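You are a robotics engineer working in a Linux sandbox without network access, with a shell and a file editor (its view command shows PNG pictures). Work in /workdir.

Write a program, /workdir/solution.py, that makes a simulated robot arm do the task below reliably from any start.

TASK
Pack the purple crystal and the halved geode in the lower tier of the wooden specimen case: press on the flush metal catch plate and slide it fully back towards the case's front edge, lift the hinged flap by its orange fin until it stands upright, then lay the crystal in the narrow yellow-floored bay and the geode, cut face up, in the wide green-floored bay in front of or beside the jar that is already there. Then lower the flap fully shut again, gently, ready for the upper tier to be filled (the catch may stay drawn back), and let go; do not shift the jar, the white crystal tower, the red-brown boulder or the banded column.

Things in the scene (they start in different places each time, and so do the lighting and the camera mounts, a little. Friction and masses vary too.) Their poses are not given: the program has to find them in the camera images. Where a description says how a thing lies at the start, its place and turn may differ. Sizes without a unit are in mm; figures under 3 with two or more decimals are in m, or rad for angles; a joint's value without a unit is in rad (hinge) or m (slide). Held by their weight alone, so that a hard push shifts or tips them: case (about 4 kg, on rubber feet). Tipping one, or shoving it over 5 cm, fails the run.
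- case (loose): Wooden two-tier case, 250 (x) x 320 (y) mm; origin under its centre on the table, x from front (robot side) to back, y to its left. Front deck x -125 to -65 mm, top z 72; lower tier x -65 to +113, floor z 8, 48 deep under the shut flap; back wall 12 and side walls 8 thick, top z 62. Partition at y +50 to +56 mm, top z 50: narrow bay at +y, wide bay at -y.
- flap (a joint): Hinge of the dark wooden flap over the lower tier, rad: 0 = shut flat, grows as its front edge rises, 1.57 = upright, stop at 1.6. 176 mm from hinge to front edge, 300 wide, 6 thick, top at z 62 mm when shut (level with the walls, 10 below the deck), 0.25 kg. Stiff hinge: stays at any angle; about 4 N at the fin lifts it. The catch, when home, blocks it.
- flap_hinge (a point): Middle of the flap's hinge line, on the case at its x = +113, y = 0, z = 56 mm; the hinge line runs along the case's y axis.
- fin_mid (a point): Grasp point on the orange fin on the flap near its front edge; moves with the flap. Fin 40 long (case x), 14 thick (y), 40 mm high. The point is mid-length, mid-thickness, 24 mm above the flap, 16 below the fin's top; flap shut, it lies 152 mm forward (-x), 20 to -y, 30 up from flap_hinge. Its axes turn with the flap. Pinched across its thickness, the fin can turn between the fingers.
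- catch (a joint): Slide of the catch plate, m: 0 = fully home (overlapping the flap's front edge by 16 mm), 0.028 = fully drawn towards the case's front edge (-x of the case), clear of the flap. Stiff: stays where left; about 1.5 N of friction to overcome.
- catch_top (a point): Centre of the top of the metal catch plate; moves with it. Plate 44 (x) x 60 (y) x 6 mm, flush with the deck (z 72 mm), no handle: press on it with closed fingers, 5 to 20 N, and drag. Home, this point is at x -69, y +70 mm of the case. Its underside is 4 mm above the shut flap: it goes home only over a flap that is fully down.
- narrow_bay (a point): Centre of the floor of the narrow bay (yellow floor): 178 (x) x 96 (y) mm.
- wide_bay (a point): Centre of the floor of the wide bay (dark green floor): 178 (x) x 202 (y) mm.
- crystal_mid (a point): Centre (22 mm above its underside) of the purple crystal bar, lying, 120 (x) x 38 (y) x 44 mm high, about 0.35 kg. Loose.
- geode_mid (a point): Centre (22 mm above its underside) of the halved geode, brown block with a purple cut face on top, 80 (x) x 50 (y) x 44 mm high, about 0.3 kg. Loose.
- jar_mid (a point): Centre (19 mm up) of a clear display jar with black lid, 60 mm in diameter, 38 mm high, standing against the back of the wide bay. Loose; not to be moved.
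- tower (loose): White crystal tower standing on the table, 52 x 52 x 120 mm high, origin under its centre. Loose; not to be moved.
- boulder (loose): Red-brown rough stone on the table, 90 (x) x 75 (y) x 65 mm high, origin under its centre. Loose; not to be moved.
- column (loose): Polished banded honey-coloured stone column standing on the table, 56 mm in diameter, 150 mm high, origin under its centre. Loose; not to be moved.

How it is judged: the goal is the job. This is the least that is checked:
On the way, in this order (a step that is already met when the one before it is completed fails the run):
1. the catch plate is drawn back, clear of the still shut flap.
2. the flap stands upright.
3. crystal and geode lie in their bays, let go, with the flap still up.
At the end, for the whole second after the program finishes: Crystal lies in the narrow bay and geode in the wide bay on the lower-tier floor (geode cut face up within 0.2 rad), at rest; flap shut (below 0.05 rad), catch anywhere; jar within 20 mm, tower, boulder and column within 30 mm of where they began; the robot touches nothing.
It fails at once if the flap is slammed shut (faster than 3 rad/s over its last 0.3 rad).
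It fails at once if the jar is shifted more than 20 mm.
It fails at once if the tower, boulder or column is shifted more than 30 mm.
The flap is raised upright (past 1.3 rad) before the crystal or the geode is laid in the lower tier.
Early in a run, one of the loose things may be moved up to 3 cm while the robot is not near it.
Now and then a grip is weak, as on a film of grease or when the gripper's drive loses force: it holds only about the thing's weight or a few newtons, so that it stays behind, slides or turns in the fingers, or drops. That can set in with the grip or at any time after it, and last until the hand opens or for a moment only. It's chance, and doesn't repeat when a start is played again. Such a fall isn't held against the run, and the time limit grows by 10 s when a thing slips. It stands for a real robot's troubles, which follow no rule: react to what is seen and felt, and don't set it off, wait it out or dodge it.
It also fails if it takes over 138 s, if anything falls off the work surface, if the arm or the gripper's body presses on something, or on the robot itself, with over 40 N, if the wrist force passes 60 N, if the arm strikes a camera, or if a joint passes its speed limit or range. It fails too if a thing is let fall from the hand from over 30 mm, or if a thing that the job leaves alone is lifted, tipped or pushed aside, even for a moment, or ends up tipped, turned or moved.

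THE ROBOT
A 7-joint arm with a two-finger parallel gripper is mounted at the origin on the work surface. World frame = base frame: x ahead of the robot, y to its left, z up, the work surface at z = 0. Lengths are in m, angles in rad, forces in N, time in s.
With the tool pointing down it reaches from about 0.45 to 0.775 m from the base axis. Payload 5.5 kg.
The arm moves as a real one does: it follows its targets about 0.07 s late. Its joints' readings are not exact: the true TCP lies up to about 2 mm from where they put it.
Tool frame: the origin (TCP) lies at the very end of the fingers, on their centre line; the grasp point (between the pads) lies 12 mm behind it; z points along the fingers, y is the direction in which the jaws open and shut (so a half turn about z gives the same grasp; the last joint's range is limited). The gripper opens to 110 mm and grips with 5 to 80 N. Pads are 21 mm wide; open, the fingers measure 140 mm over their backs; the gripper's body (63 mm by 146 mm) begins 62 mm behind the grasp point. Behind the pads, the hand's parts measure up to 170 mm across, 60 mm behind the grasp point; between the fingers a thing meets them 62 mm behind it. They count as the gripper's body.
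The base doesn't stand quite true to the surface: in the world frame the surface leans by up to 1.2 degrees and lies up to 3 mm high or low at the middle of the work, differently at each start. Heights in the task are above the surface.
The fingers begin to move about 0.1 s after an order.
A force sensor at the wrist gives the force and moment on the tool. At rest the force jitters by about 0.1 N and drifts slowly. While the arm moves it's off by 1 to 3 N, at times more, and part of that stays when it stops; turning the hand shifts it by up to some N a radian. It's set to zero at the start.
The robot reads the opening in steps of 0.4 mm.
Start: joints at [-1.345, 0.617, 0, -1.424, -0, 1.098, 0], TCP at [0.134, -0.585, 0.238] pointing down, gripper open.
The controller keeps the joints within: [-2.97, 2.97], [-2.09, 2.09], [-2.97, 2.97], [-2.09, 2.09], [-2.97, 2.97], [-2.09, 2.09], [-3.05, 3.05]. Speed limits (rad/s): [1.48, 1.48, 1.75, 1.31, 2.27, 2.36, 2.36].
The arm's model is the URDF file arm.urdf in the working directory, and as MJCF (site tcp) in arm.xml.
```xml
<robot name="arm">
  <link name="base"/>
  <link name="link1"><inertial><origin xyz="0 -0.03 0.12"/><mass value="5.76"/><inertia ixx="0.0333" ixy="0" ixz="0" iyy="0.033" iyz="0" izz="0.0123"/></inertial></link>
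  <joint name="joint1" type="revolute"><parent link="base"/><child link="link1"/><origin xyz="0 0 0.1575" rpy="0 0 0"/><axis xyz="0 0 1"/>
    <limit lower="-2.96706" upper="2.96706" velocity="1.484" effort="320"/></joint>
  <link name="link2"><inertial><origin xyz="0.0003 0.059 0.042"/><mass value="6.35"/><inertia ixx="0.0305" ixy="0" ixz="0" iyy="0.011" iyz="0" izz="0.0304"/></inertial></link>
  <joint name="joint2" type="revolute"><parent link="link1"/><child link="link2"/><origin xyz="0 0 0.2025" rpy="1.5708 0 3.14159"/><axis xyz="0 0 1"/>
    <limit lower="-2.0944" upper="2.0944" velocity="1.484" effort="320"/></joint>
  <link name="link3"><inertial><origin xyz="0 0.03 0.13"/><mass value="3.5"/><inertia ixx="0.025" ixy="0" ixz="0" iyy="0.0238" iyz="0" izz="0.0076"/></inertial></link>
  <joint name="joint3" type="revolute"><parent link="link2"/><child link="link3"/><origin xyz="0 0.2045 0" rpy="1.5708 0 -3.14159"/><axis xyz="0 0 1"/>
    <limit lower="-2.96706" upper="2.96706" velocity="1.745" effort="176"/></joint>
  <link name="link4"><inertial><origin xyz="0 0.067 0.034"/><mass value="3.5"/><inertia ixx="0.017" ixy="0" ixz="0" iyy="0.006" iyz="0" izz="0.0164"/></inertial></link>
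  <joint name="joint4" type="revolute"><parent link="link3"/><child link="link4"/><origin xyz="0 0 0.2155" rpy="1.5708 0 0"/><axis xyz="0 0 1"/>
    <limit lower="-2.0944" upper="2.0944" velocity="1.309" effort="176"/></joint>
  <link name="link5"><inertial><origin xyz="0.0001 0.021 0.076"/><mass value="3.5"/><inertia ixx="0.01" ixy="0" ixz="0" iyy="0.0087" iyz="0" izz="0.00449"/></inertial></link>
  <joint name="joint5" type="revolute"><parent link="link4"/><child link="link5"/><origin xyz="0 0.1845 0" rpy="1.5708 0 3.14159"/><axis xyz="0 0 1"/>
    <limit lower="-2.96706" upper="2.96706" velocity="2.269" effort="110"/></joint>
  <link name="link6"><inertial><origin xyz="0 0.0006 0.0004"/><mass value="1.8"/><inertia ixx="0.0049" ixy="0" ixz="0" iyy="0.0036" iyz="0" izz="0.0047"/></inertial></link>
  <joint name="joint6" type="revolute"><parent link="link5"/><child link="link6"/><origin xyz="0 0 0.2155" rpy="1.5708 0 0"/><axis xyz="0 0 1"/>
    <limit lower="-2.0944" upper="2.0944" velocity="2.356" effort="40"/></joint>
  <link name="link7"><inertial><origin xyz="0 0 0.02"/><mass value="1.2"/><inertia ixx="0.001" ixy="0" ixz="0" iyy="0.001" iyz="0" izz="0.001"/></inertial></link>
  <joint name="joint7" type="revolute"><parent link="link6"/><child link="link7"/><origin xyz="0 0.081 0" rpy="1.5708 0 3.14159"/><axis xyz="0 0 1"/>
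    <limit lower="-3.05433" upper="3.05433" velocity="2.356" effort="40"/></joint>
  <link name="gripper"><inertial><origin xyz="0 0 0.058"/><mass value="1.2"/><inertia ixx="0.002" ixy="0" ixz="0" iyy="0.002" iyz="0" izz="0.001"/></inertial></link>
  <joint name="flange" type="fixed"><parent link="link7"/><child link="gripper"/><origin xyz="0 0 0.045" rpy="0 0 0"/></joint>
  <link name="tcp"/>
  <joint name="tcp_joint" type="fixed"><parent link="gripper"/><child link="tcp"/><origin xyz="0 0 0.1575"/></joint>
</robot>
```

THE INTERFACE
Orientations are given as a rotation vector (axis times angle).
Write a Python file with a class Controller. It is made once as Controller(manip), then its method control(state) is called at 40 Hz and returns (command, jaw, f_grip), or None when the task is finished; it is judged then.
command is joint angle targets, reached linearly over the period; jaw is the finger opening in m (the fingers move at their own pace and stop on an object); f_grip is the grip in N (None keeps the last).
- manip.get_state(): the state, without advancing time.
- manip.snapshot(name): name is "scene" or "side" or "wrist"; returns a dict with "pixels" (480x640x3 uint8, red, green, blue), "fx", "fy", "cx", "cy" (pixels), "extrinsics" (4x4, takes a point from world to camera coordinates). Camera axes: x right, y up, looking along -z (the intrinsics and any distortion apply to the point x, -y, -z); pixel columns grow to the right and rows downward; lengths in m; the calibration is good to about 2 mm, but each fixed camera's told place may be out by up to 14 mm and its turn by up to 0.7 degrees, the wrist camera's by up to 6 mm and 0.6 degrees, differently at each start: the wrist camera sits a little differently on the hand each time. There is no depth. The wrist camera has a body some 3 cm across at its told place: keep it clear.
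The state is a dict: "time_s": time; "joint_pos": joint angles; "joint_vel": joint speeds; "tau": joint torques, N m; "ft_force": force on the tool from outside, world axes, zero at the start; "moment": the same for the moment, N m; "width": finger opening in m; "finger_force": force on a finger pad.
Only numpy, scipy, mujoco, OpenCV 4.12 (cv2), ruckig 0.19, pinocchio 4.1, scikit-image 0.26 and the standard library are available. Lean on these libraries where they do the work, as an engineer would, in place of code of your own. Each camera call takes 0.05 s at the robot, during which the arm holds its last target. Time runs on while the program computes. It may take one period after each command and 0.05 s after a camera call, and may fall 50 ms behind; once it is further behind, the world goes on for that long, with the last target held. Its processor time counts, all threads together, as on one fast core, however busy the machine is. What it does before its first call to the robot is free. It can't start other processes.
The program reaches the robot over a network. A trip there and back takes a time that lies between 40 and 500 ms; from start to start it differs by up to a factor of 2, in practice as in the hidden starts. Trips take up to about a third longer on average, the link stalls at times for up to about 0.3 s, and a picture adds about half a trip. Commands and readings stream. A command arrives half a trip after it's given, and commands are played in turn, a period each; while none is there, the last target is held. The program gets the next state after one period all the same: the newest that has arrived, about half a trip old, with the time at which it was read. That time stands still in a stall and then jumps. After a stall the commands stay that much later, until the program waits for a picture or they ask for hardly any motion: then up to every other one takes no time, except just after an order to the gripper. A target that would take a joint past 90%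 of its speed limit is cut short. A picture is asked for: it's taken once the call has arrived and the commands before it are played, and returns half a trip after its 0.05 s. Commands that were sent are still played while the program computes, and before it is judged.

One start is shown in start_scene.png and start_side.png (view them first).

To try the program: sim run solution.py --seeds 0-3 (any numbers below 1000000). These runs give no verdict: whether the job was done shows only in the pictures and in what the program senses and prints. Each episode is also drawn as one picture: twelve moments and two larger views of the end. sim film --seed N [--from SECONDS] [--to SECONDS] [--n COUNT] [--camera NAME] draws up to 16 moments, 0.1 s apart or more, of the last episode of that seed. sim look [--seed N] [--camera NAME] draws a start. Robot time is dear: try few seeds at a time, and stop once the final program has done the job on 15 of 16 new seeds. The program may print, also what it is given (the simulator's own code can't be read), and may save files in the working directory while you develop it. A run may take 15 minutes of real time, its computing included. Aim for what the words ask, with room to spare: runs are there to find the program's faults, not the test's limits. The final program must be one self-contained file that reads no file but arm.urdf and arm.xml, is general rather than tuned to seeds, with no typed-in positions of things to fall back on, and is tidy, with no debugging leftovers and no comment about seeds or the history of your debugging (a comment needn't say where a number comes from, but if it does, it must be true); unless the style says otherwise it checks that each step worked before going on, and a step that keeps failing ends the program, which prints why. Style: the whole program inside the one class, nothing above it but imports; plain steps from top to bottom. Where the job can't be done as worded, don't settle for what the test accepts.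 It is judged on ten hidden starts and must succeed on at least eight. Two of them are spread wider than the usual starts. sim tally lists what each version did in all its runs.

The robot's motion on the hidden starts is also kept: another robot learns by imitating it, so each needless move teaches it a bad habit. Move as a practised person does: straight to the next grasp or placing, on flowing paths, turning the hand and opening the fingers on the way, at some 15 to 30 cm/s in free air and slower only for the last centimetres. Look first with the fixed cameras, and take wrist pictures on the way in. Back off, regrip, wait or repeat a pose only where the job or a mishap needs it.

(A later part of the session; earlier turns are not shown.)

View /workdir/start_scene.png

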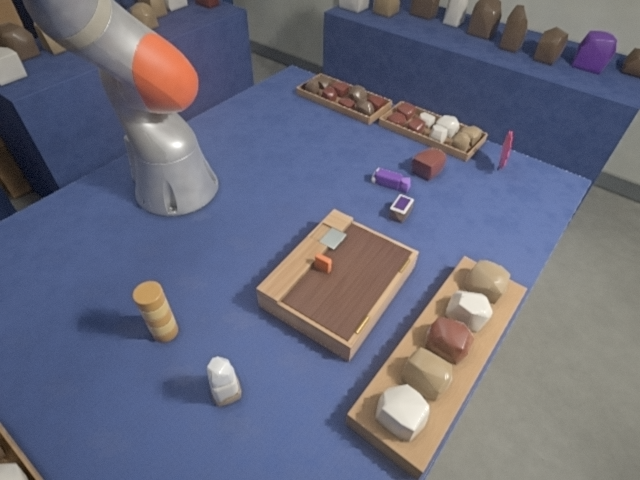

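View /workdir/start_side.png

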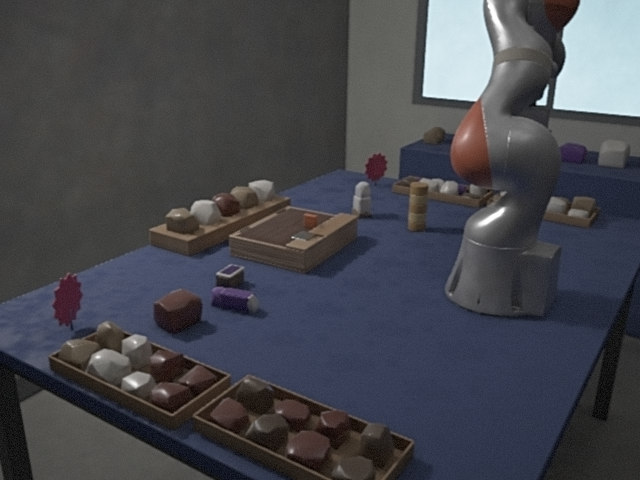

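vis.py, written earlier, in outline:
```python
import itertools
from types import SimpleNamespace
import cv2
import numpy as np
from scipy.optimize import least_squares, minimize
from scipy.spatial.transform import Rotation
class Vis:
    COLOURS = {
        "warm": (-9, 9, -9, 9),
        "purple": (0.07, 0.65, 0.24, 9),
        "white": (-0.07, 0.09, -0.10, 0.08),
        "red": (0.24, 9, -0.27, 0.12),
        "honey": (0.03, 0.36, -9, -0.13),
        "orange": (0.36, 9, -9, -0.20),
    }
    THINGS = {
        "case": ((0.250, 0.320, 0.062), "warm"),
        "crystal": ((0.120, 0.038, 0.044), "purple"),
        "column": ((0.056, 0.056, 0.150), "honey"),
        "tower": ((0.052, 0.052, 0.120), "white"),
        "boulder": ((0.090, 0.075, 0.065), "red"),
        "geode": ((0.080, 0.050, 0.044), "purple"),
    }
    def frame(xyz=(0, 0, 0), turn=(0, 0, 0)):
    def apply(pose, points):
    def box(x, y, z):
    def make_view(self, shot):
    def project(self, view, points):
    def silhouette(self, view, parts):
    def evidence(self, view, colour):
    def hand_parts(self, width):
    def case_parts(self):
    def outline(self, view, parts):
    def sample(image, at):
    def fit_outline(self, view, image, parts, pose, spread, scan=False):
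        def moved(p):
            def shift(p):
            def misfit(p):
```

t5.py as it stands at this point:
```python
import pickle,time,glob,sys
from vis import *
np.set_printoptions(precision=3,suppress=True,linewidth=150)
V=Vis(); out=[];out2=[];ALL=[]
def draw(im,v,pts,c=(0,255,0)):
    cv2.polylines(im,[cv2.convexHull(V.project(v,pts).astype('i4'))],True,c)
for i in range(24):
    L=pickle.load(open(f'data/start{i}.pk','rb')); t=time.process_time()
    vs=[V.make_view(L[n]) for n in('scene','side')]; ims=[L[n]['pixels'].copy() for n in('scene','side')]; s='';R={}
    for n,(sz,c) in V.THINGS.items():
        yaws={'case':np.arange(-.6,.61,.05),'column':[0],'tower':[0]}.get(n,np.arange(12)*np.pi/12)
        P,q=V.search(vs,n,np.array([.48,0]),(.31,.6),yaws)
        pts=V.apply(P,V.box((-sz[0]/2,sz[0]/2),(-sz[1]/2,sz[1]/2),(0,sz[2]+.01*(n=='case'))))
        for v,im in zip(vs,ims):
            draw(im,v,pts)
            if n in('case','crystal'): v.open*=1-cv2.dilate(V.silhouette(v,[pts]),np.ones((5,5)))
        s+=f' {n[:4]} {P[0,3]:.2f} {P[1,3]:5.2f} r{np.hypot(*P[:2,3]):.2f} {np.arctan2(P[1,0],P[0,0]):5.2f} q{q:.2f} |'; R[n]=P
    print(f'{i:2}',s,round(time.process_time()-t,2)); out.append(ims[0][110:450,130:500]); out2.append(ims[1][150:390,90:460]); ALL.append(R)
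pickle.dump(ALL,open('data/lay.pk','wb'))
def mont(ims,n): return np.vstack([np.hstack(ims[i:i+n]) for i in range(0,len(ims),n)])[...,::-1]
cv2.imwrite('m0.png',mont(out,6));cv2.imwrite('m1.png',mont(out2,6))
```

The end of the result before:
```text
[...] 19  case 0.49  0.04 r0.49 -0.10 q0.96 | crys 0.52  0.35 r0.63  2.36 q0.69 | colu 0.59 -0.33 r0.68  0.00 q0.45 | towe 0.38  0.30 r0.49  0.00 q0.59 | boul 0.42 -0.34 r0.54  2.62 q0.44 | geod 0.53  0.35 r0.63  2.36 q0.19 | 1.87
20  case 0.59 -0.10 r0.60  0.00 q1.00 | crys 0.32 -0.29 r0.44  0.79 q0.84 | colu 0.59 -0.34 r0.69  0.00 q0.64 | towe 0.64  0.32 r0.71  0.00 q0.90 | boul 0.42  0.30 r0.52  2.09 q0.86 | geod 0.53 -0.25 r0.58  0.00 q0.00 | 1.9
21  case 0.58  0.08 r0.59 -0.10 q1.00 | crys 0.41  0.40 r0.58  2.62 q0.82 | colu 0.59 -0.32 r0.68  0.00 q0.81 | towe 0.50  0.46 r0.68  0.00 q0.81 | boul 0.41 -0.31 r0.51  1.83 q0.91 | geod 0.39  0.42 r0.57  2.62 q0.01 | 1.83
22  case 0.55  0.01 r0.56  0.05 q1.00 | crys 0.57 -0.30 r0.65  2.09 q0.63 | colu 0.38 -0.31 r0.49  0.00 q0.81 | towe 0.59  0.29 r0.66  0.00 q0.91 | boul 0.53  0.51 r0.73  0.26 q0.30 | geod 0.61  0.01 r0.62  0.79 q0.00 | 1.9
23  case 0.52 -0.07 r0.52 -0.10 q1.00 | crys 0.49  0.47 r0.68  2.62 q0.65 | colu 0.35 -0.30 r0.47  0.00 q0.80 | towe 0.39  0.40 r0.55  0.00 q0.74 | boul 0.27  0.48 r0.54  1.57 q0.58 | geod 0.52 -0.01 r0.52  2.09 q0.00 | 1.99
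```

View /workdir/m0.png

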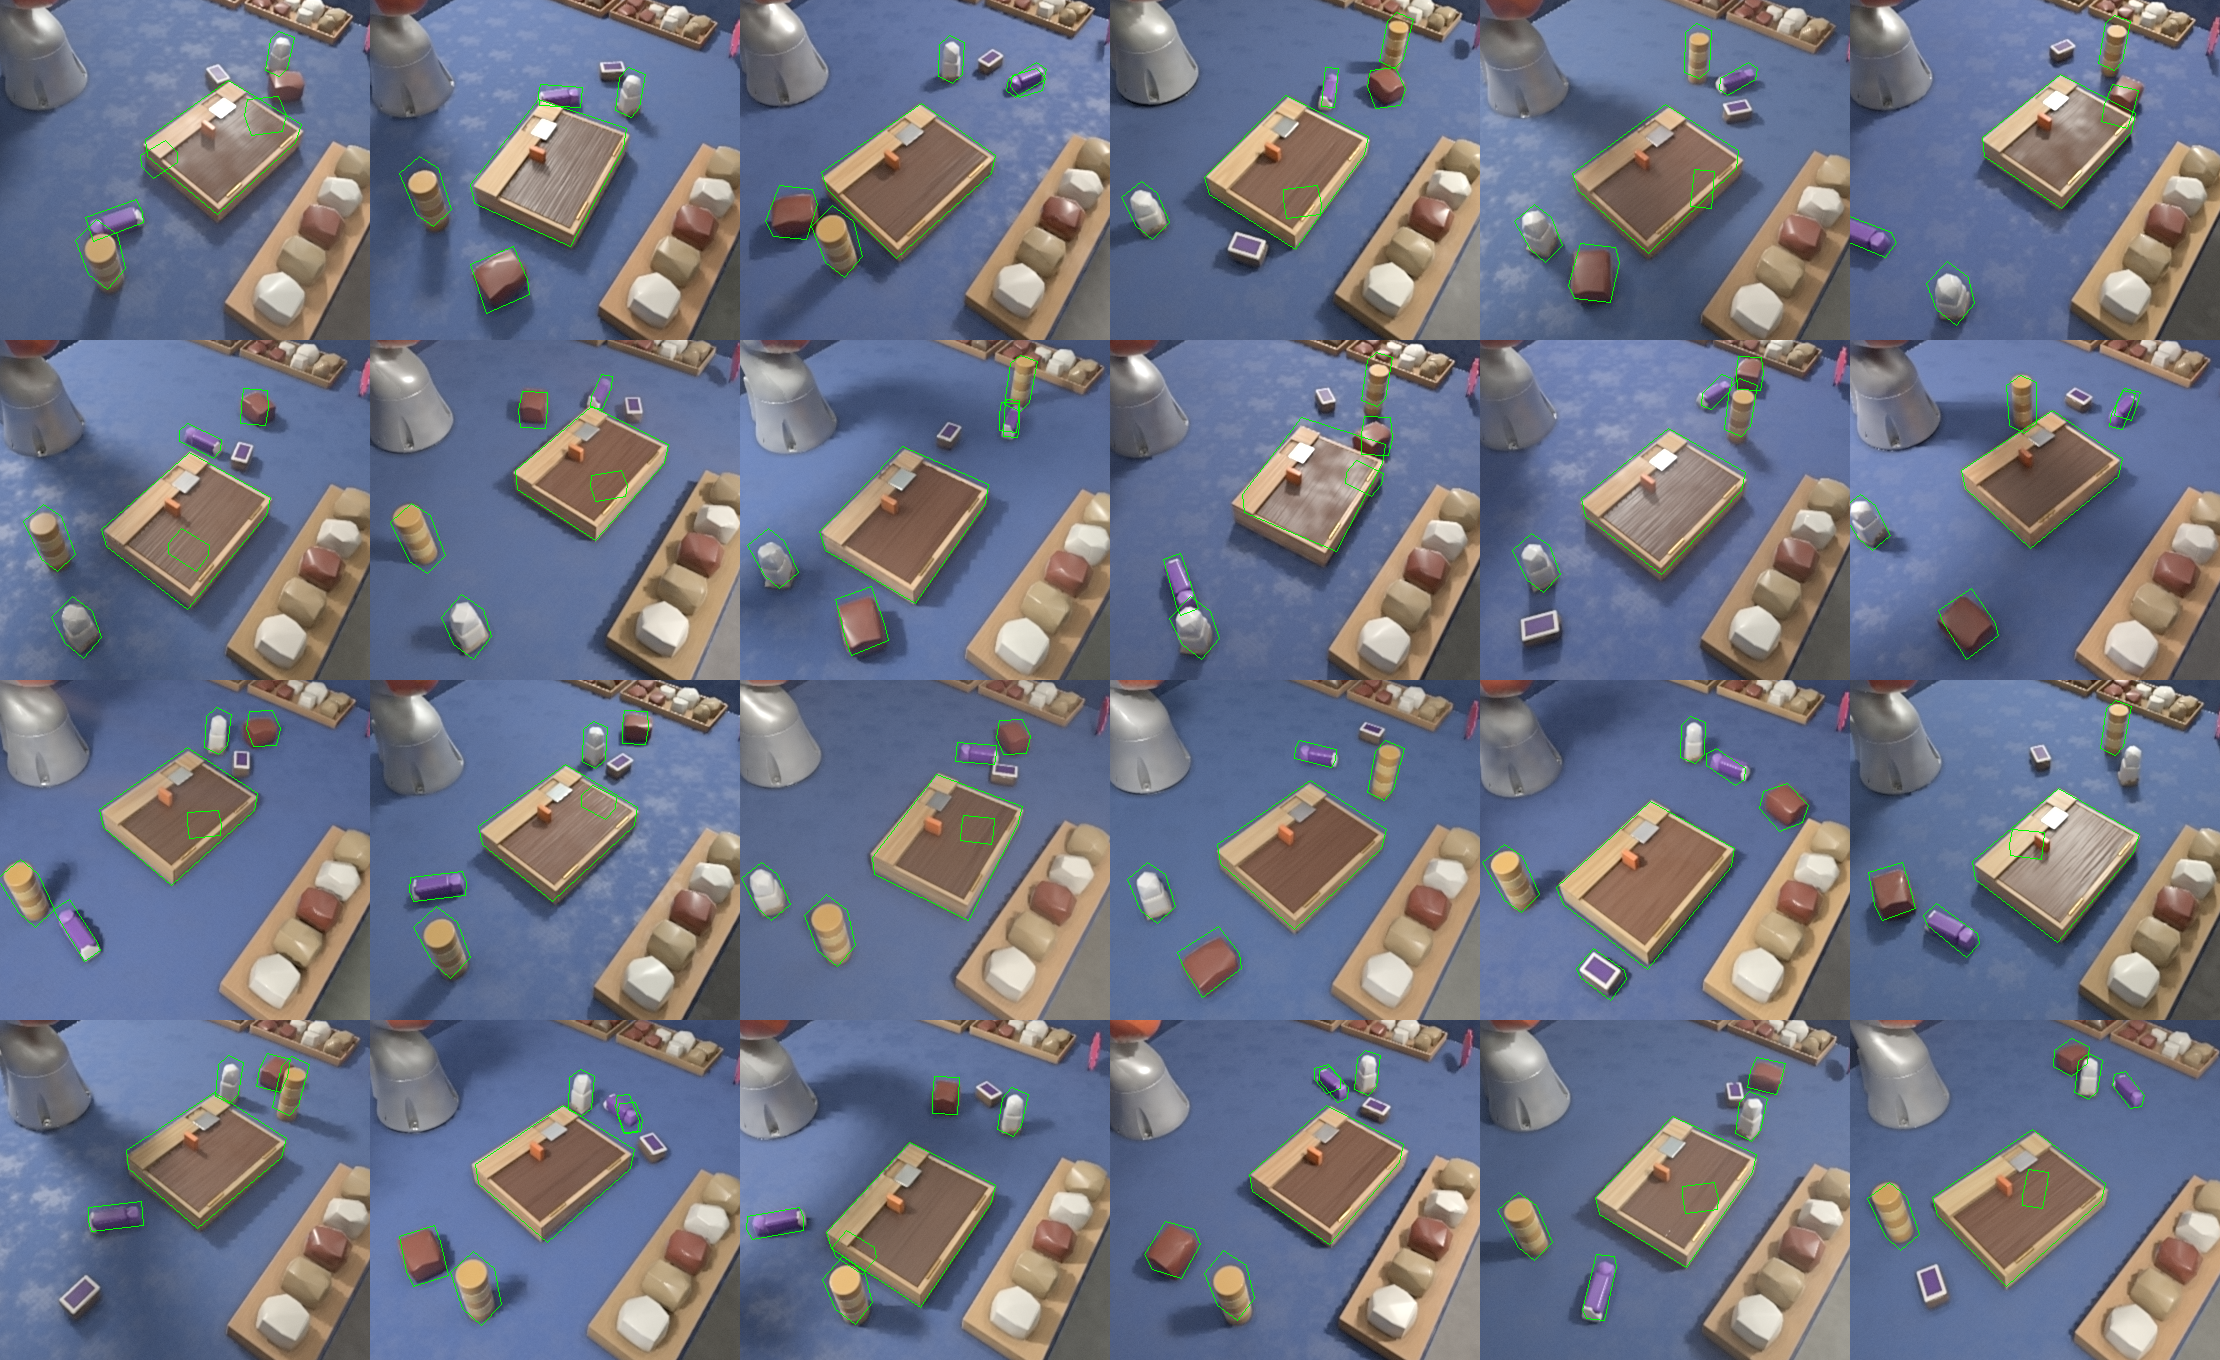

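```bash
cd /workdir; cat > t6.py <<'E'
import pickle
from vis import *
V=Vis();o=[]
for i in (0,5,9,10,17,18,22,14):
    L=pickle.load(open(f'data/start{i}.pk','rb')); v=V.make_view(L['scene'])
    a=L['scene']['pixels'][120:260,300:480]
    b=np.dstack([np.clip(v.red*600+128,0,255),np.full((480,640),128),np.clip(v.blue*300+128,0,255)]).astype('u1')[120:260,300:480]
    c=np.dstack([V.evidence(v,k)*127+128 for k in('red','white','purple')]).astype('u1')[120:260,300:480]
    o.append(cv2.resize(np.hstack([a,b,c]),None,fx=2,fy=2,interpolation=0))
cv2.imwrite('m0.png',np.vstack([np.hstack(o[i:i+2]) for i in range(0,8,2)])[...,::-1])
E
python3 t6.py
```

View /workdir/m0.png

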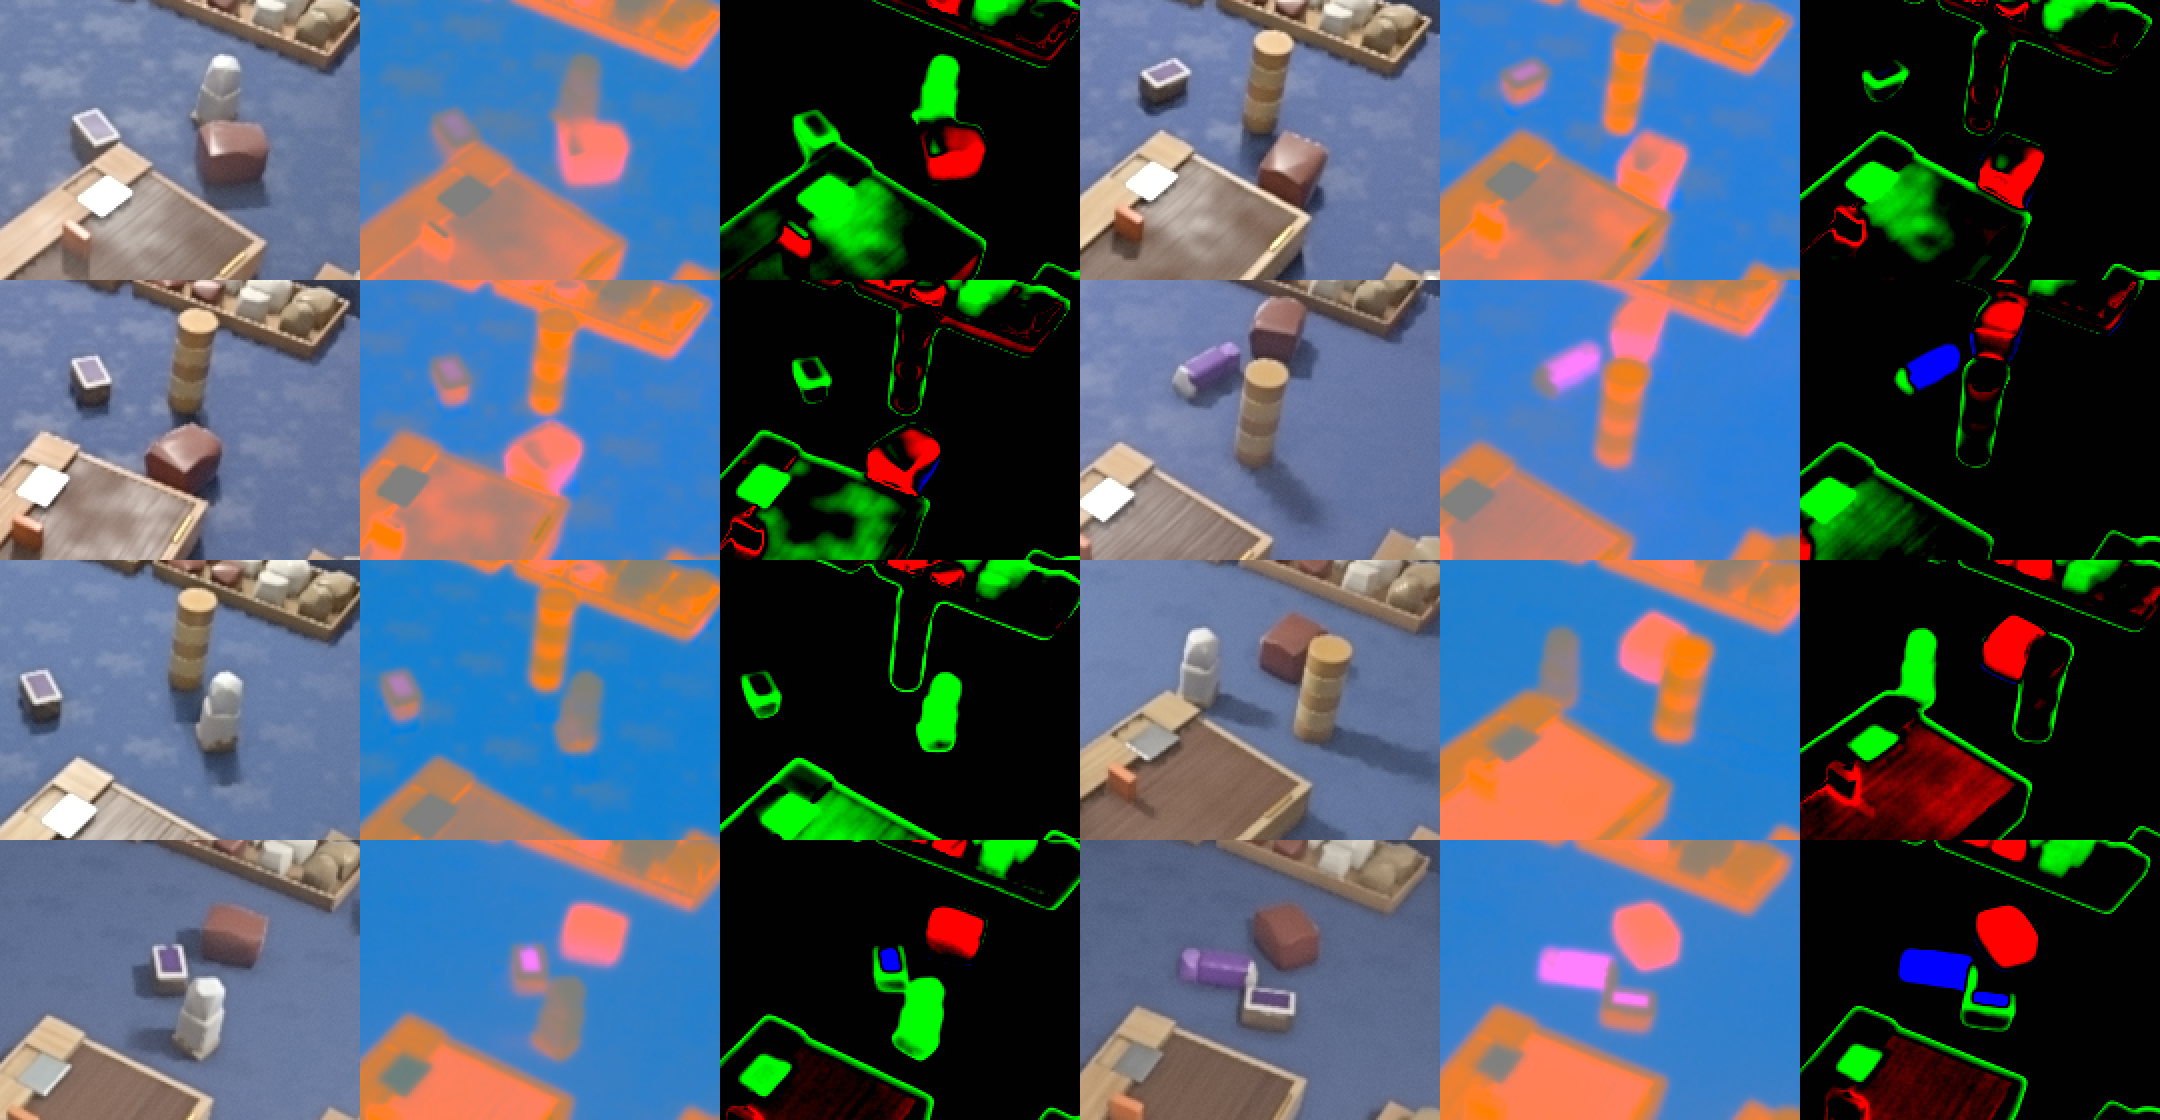

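```bash
cd /workdir; cat > core.py <<'E'
import itertools
from types import SimpleNamespace

import cv2
import mujoco
import numpy as np
from scipy.ndimage import convolve1d
from scipy.optimize import least_squares, minimize
from scipy.spatial.transform import Rotation


class Controller:
    PERIOD = 0.025
    FAST, SLOW = 0.27, 0.06
    DOWN = np.diag([-1.0, 1, -1])
    HUES = {"purple": (35, 85, 0.08), "red": (-30, 15, 0.12), "honey": (-90, -42, 0.15), "orange": (-60, -25, 0.45),
            "warm": (-110, 20, 0.0), "solid": (-110, 90, 0.0)}
    SIZES = {"case": (0.250, 0.320, 0.067), "crystal": (0.120, 0.038, 0.044), "column": (0.056, 0.056, 0.150),
             "tower": (0.052, 0.052, 0.120), "boulder": (0.090, 0.075, 0.065), "geode": (0.080, 0.050, 0.044)}
    LAYERS = {"case": [("warm", 0.1), ("warm", 0.95)],
              "crystal": [("purple", 0.3), ("purple", 0.55), ("purple", 0.8)],
              "column": [("honey", 0.05), ("honey", 0.5), ("honey", 0.98)],
              "tower": [("white", 0.15), ("white", 0.5), ("white", 0.85)],
              "boulder": [("red", 0.2), ("red", 0.5), ("red", 0.8)],
              "geode": [("purple", 1.0), ("purple", 1.0), ("solid", 0.3)]}

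    def __init__(self, manip):
        cv2.setNumThreads(1)
        self.manip = manip
        self.model = mujoco.MjModel.from_xml_path("arm.xml")
        self.data = mujoco.MjData(self.model)
        self.steps = self.job()
        self.mount = np.eye(4)
        self.jaw, self.grip = 0.11, 20.0

    def control(self, state):
        self.state = state
        return next(self.steps, None)

    @staticmethod
    def frame(xyz=(0, 0, 0), turn=(0, 0, 0)):
        pose = np.eye(4)
        pose[:3, :3] = cv2.Rodrigues(np.array(turn, float))[0]
        pose[:3, 3] = xyz
        return pose

    @staticmethod
    def apply(pose, points):
        return np.asarray(points) @ pose[:3, :3].T + pose[:3, 3]

    @staticmethod
    def box(x, y, z):
        return np.array(list(itertools.product(x, y, z)), float)

    def tool_at(self, joints):
        self.data.qpos[:] = joints
        mujoco.mj_kinematics(self.model, self.data)
        pose = np.eye(4)
        pose[:3, :3], pose[:3, 3] = self.data.site_xmat[0].reshape(3, 3), self.data.site_xpos[0]
        return pose

    def command(self, pose):
        jacobian, free = np.zeros((6, 7)), [0, 1, 3, 4, 5, 6]
        for _ in range(3):
            now = self.tool_at(self.joints)
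            error = np.r_[pose[:3, 3] - now[:3, 3], np.cross(now[:3, :3].T, pose[:3, :3].T).sum(0) / 2]
            mujoco.mj_comPos(self.model, self.data)
            mujoco.mj_jacSite(self.model, self.data, jacobian[:3], jacobian[3:], 0)
            self.joints[free] += np.linalg.solve(jacobian[:, free], error)
        self.pose = pose
        return self.joints.copy(), self.jaw, self.grip

    def hand(self, base, point, yaw=0.0, lean=0.0):
        return base @ self.frame(point, (0, 0, yaw)) @ self.frame(turn=(0, np.pi - lean, 0))

    def to_polar(self, pose):
        x, y, z = pose[:3, 3]
        bearing = np.arctan2(y, x)
        turn = self.frame(turn=(0, 0, -bearing))[:3, :3] @ pose[:3, :3] @ self.DOWN
        return np.r_[np.hypot(x, y), bearing, z, Rotation.from_matrix(turn).as_euler("ZYX")]

    def from_polar(self, polar):
        radius, bearing, z, yaw, pitch, roll = polar.T
        poses = np.tile(np.eye(4), (len(polar), 1, 1))
        poses[:, :3, :3] = Rotation.from_euler("ZYX", np.c_[yaw + bearing, pitch, roll]).as_matrix() @ self.DOWN
        poses[:, :3, 3] = np.c_[radius * np.cos(bearing), radius * np.sin(bearing), z]
        return poses

    def elbow(self, poses):
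        wrist = poses[..., :3, 3] - 0.2835 * poses[..., :3, 2] - (0, 0, 0.36)
        return np.arccos(np.clip((np.sum(wrist ** 2, -1) - 0.42 ** 2 - 0.4 ** 2) / (2 * 0.42 * 0.4), -1, 1))

    def path(self, *legs):
        nodes, speeds = [self.to_polar(self.pose)], []
        for pose, speed in legs:
            nodes += list(np.linspace(nodes[-1], self.to_polar(pose), 9)[1:])
            speeds += [speed] * 8
        nodes = np.array(nodes)
        poses = self.from_polar(nodes)
        spans = np.max([np.linalg.norm(np.diff(poses[:, :3, 3], axis=0), axis=1) / speeds,
                        np.abs(np.diff(nodes[:, 3:], axis=0)).max(1) / 1.6,
                        np.abs(np.diff(self.elbow(poses))) / 0.9], axis=0)
        times = np.r_[0, np.cumsum(spans)]
        window = np.hanning(19)
        ticks = np.arange(-7, times[-1] / self.PERIOD + 9) * self.PERIOD
        track = np.column_stack([np.interp(ticks, times, column) for column in nodes.T])
        return self.from_polar(convolve1d(track, window / window.sum(), axis=0, mode="nearest"))

    def move(self, *legs):
        for pose in self.path(*legs):
            yield self.command(pose)

    def hold(self, seconds):
        for _ in range(round(seconds / self.PERIOD)):
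            yield self.command(self.pose)

    def make_view(self, shot):
        pixels = shot["pixels"].astype(np.float32)
        red, green, blue = cv2.split(cv2.log(cv2.GaussianBlur(pixels, (3, 3), 0.6) + 8))
        chroma, hue = cv2.cartToPolar(green - red, green - blue, angleInDegrees=True)
        return SimpleNamespace(
            pixels=pixels, chroma=chroma, hue=hue - 180, open=np.ones(hue.shape, np.float32),
            K=np.array([[shot["fx"], 0, shot["cx"]], [0, shot["fy"], shot["cy"]], [0, 0, 1]]),
            from_world=np.diag([1.0, -1, -1, 1]) @ shot["extrinsics"])

    def look(self, camera):
        view = self.make_view(self.manip.snapshot(camera))
        if camera == "wrist":
            view.from_world = self.mount @ view.from_world
            self.hide(view, [self.apply(self.pose, part) for part in self.hand_parts(self.manip.get_state()["width"])])
        return view

    def hide(self, view, parts):
        view.open *= 1 - cv2.dilate(self.silhouette(view, parts), np.ones((5, 5), np.uint8))

    def project(self, view, points):
        rays = self.apply(view.from_world, points) @ view.K.T
        return rays[..., :2] / np.maximum(rays[..., 2:], 0.01)

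    def silhouette(self, view, parts):
        mask = np.zeros(view.hue.shape, np.uint8)
        for part in parts:
            cv2.fillConvexPoly(mask, cv2.convexHull((self.project(view, part) * 16).astype(np.int32)), 1, shift=4)
        return mask

    def mask(self, view, colour):
        if colour == "white":
            return (view.chroma < 0.11) * view.open
        low, high, least = self.HUES[colour]
        found = (view.hue > low) & (view.hue < high) & (view.chroma > least)
        return (found if least else found | (view.chroma < 0.07)) * view.open

    def hand_parts(self, width):
        parts = [self.box((-0.0217, 0.0217), (-0.073, 0.073), (-0.10, -0.074))]
        for side in (-1, 1):
            parts.append(self.box((-0.0105, 0.0105), side * (width / 2 + np.array([0, 0.003])), (-0.0265, 0)))
            parts.append(self.box((-0.0105, 0.0105), side * (width / 2 + np.array([0.003, 0.0145])), (-0.074, 0)))
        return parts

    def case_parts(self):
        return [self.box((-0.125, -0.065), (-0.16, 0.16), (0.002, 0.072)), self.box((-0.065, 0.125), (-0.16, 0.16), (0.002, 0.062))]

    def block(self, name):
        length, breadth, height = self.SIZES[name]
        return self.box((-length / 2, length / 2), (-breadth / 2, breadth / 2), (0, height))

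    def search(self, view, name, base, extent, cell, yaws):
        length, breadth, height = self.SIZES[name]
        rim = int(max(length, breadth) / cell * 0.7)
        reach = (np.array(extent) / cell).astype(int)
        left, bottom = -(reach + rim) * cell
        plan = 0
        for colour, level in self.LAYERS[name]:
            plane = np.array([[cell, 0, left], [0, cell, bottom], [0, 0, level * height], [0, 0, 1]])
            plan += cv2.warpPerspective(self.mask(view, colour), view.K @ view.from_world[:3] @ base @ plane, 2 * (reach + rim) + 1,
                                        flags=cv2.INTER_LINEAR | cv2.WARP_INVERSE_MAP) / len(self.LAYERS[name])
        y, x = np.mgrid[-rim:rim + 1, -rim:rim + 1] * cell
        inset = 0 if name == "case" else 0.005
        best = None, -1
        for yaw in yaws:
            along, across = x * np.cos(yaw) + y * np.sin(yaw), y * np.cos(yaw) - x * np.sin(yaw)
            stamp = np.clip((np.minimum(length / 2 - abs(along), breadth / 2 - abs(across)) - inset) / cell + 0.5, 0, 1)
            _, score, _, at = cv2.minMaxLoc(cv2.matchTemplate(plan, (stamp / stamp.sum()).astype(np.float32), cv2.TM_CCORR))
            if score > best[1]:
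                best = base @ self.frame([*(at - reach) * cell, 0], (0, 0, yaw)), score
        return best

E
sed -n '/    def outline/,/return moved(p), np.mean/p' vis.py >> core.py
cat > t5.py <<'E'
import pickle,time,glob,sys
from core import *
np.set_printoptions(precision=3,suppress=True,linewidth=150)
Controller.job=lambda s:0
V=Controller(None); out=[];ALL=[]
def draw(im,v,pts,c=(0,255,0)):
    cv2.polylines(im,[cv2.convexHull(V.project(v,pts).astype('i4'))],True,c)
for i in range(24):
    L=pickle.load(open(f'data/start{i}.pk','rb')); t=time.process_time()
    v=V.make_view(L['scene']); im=L['scene']['pixels'].copy(); s='';R={}
    for n in V.SIZES:
        yaws={'case':np.arange(-.6,.61,.06),'column':[0],'tower':[0]}.get(n,np.arange(10)*np.pi/10)
        P,q=V.search(v,n,V.frame((.48,0,0)),(.29,.6),.01 if n=='case' else .006,yaws)
        pts=V.apply(P,V.block(n)); draw(im,v,pts); V.hide(v,[pts])
        s+=f' {n[:4]} {P[0,3]:.2f} {P[1,3]:5.2f} r{np.hypot(*P[:2,3]):.2f} {np.arctan2(P[1,0],P[0,0]):5.2f} q{q:.2f} |'; R[n]=P
    print(f'{i:2}',s,round(time.process_time()-t,2)); out.append(im[110:450,130:500]); ALL.append(R)
pickle.dump(ALL,open('data/lay.pk','wb'))
def mont(ims,n): return np.vstack([np.hstack(ims[i:i+n]) for i in range(0,len(ims),n)])[...,::-1]
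cv2.imwrite('m0.png',mont(out,6))
E
python3 t5.py
```

View /workdir/m0.png

```text
 0  case 0.57  0.10 r0.58 -0.18 q1.00 | crys 0.49 -0.24 r0.55  0.94 q0.96 | colu 0.57 -0.34 r0.66  0.00 q0.66 | towe 0.52  0.50 r0.72  0.00 q0.98 | boul 0.60  0.41 r0.73  1.57 q0.90 | geod 0.40  0.33 r0.52  2.83 q0.63 | 0.12
 1  case 0.54 -0.02 r0.54  0.12 q0.99 | crys 0.40  0.20 r0.45  0.31 q0.91 | colu 0.40 -0.28 r0.49  0.00 q0.85 | towe 0.58  0.29 r0.65  0.00 q0.97 | boul 0.62 -0.31 r0.69  1.26 q0.94 | geod 0.46  0.40 r0.61  0.94 q0.72 | 0.04
 2  case 0.54 -0.07 r0.54 -0.12 q0.99 | crys 0.59  0.41 r0.72  1.26 q1.00 | colu 0.55 -0.32 r0.63  0.00 q0.90 | towe 0.38  0.32 r0.50  0.00 q0.94 | boul 0.39 -0.31 r0.50  0.94 q0.95 | geod 0.46  0.42 r0.62  1.57 q0.81 | 0.06
 3  case 0.54 -0.05 r0.54 -0.00 q1.00 | crys 0.46  0.25 r0.52  1.88 q0.90 | colu 0.53  0.49 r0.73  0.00 q0.95 | towe 0.38 -0.35 r0.51  0.00 q0.96 | boul 0.59  0.35 r0.68  2.51 q0.98 | geod 0.60 -0.28 r0.66  0.31 q0.74 | 0.11
 4  case 0.52 -0.03 r0.52 -0.12 q1.00 | crys 0.48  0.41 r0.63  1.26 q0.97 | colu 0.36  0.37 r0.51  0.00 q0.88 | towe 0.42 -0.32 r0.53  0.00 q0.99 | boul 0.56 -0.31 r0.64  2.20 q0.98 | geod 0.55  0.29 r0.63  0.94 q0.82 | 0.04
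 5  case 0.54  0.09 r0.55 -0.06 q1.00 | crys 0.37 -0.40 r0.54  0.31 q0.99 | colu 0.48  0.49 r0.69  0.00 q0.88 | towe 0.62 -0.39 r0.74  0.00 q0.99 | boul 0.60  0.35 r0.69  1.57 q0.91 | geod 0.34  0.41 r0.53  1.26 q0.75 | 0.05
 6  case 0.57 -0.04 r0.57 -0.00 q1.00 | crys 0.43  0.22 r0.48  2.83 q0.95 | colu 0.38 -0.29 r0.48  0.00 q0.83 | towe 0.56 -0.39 r0.69  0.00 q0.99 | boul 0.48  0.45 r0.66  1.57 q0.88 | geod 0.56  0.23 r0.61  1.88 q0.82 | 0.07
 7  case 0.54  0.13 r0.56 -0.06 q1.00 | crys 0.40  0.44 r0.59  1.88 q0.97 | colu 0.35 -0.29 r0.45  0.00 q0.92 | towe 0.57 -0.38 r0.68  0.00 q0.97 | boul 0.26  0.26 r0.37  2.20 q0.98 | geod 0.52  0.41 r0.67  2.20 q0.87 | 0.07
 8  case 0.53 -0.09 r0.54  0.06 q0.99 | crys 0.54  0.40 r0.67  1.88 q0.92 | colu 0.49  0.52 r0.71  0.00 q0.75 | towe 0.41 -0.37 r0.55  0.00 q0.92 | boul 0.62 -0.34 r0.71  2.51 q0.94 | geod 0.43  0.22 r0.48  1.88 q0.77 | 0.07
 9  case 0.54  0.07 r0.54  0.06 q1.00 | crys 0.46 -0.30 r0.55  2.83 q0.98 | colu 0.49  0.50 r0.70  0.00 q0.90 | towe 0.58 -0.37 r0.69  0.00 q0.96 | boul 0.57  0.34 r0.66  1.57 q0.94 | geod 0.36  0.42 r0.55  2.20 q0.70 | 0.04
10  case 0.56  0.01 r0.56 -0.12 q1.00 | crys 0.44  0.46 r0.64  1.57 q0.98 | colu 0.58  0.35 r0.67  0.00 q0.74 | towe 0.46 -0.31 r0.55  0.00 q0.98 | boul 0.48  0.60 r0.77  1.88 q0.74 | geod 0.53 -0.40 r0.66  0.94 q0.75 | 0.07
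11  case 0.47  0.06 r0.47 -0.12 q0.99 | crys 0.50  0.41 r0.65  1.57 q1.00 | colu 0.28  0.21 r0.35  0.00 q0.85 | towe 0.25 -0.32 r0.41  0.00 q0.88 | boul 0.59 -0.34 r0.68  0.00 q0.98 | geod 0.38  0.37 r0.53  0.00 q0.83 | 0.09
12  case 0.48  0.05 r0.48 -0.12 q0.98 | crys 0.49 -0.34 r0.60  2.83 q0.92 | colu 0.38 -0.36 r0.52  0.00 q0.88 | towe 0.38  0.34 r0.51  0.00 q0.94 | boul 0.47  0.46 r0.65  0.94 q0.98 | geod 0.50  0.31 r0.58  2.20 q0.78 | 0.06
13  case 0.50  0.04 r0.50 -0.06 q0.99 | crys 0.38 -0.27 r0.46  0.94 q0.99 | colu 0.53 -0.37 r0.65  0.00 q0.88 | towe 0.40  0.34 r0.53  0.00 q0.98 | boul 0.43  0.54 r0.69  2.20 q0.88 | geod 0.49  0.35 r0.60  1.57 q0.76 | 0.09
14  case 0.59  0.05 r0.59  0.12 q1.00 | crys 0.46  0.38 r0.60  0.63 q0.99 | colu 0.56 -0.32 r0.65  0.00 q0.93 | towe 0.37 -0.34 r0.50  0.00 q0.97 | boul 0.52  0.51 r0.73  2.51 q0.97 | geod 0.57  0.35 r0.67  0.31 q0.82 | 0.04
15  case 0.57 -0.02 r0.57 -0.12 q0.99 | crys 0.39  0.33 r0.51  0.63 q0.97 | colu 0.62  0.32 r0.70  0.00 q0.95 | towe 0.39 -0.32 r0.50  0.00 q0.96 | boul 0.59 -0.35 r0.69  1.26 q0.98 | geod 0.47  0.53 r0.71  0.00 q0.82 | 0.07
16  case 0.57 -0.10 r0.58 -0.06 q0.99 | crys 0.53  0.34 r0.63  2.83 q0.98 | colu 0.36 -0.30 r0.47  0.00 q0.93 | towe 0.41  0.35 r0.54  0.00 q0.96 | boul 0.74  0.28 r0.79  2.83 q0.98 | geod 0.63 -0.34 r0.71  0.00 q0.75 | 0.09
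17  case 0.60 -0.01 r0.60 -0.06 q1.00 | crys 0.52 -0.31 r0.61  0.00 q0.97 | colu 0.46  0.50 r0.68  0.00 q0.92 | towe 0.58  0.37 r0.69  0.00 q0.97 | boul 0.35 -0.32 r0.48  2.83 q0.94 | geod 0.33  0.28 r0.43  2.51 q0.68 | 0.04
18  case 0.53  0.08 r0.54 -0.12 q0.99 | crys 0.47 -0.19 r0.51  0.94 q0.99 | colu 0.61  0.38 r0.72  0.00 q0.90 | towe 0.43  0.34 r0.55  0.00 q0.98 | boul 0.49  0.51 r0.70  1.57 q0.76 | geod 0.55 -0.37 r0.66  1.57 q0.73 | 0.07
19  case 0.48  0.04 r0.48 -0.12 q1.00 | crys 0.49  0.35 r0.61  2.83 q1.00 | colu 0.58 -0.34 r0.67  0.00 q0.79 | towe 0.38  0.31 r0.49  0.00 q0.99 | boul 0.41 -0.33 r0.52  2.83 q0.96 | geod 0.64  0.28 r0.70  2.51 q0.83 | 0.04
20  case 0.59 -0.10 r0.60 -0.00 q0.99 | crys 0.32 -0.29 r0.43  0.63 q0.96 | colu 0.60 -0.34 r0.69  0.00 q0.90 | towe 0.64  0.31 r0.71  0.00 q0.96 | boul 0.43  0.29 r0.52  1.88 q0.98 | geod 0.52  0.38 r0.65  2.83 q0.79 | 0.04
21  case 0.59  0.08 r0.60 -0.12 q1.00 | crys 0.41  0.40 r0.57  2.83 q1.00 | colu 0.61 -0.33 r0.70  0.00 q0.89 | towe 0.49  0.47 r0.68  0.00 q0.97 | boul 0.41 -0.31 r0.51  1.57 q0.99 | geod 0.58  0.36 r0.68  0.00 q0.85 | 0.07
22  case 0.55  0.00 r0.55  0.06 q0.99 | crys 0.58 -0.30 r0.65  2.20 q0.96 | colu 0.38 -0.31 r0.49  0.00 q0.93 | towe 0.59  0.28 r0.66  0.00 q1.00 | boul 0.52  0.52 r0.73  0.31 q0.89 | geod 0.49  0.38 r0.62  1.88 q0.78 | 0.08
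23  case 0.52 -0.07 r0.52 -0.12 q1.00 | crys 0.49  0.46 r0.67  2.51 q0.99 | colu 0.34 -0.30 r0.45  0.00 q0.95 | towe 0.39  0.38 r0.55  0.00 q0.98 | boul 0.26  0.47 r0.54  1.88 q0.88 | geod 0.51 -0.35 r0.62  2.83 q0.79 | 0.07
```

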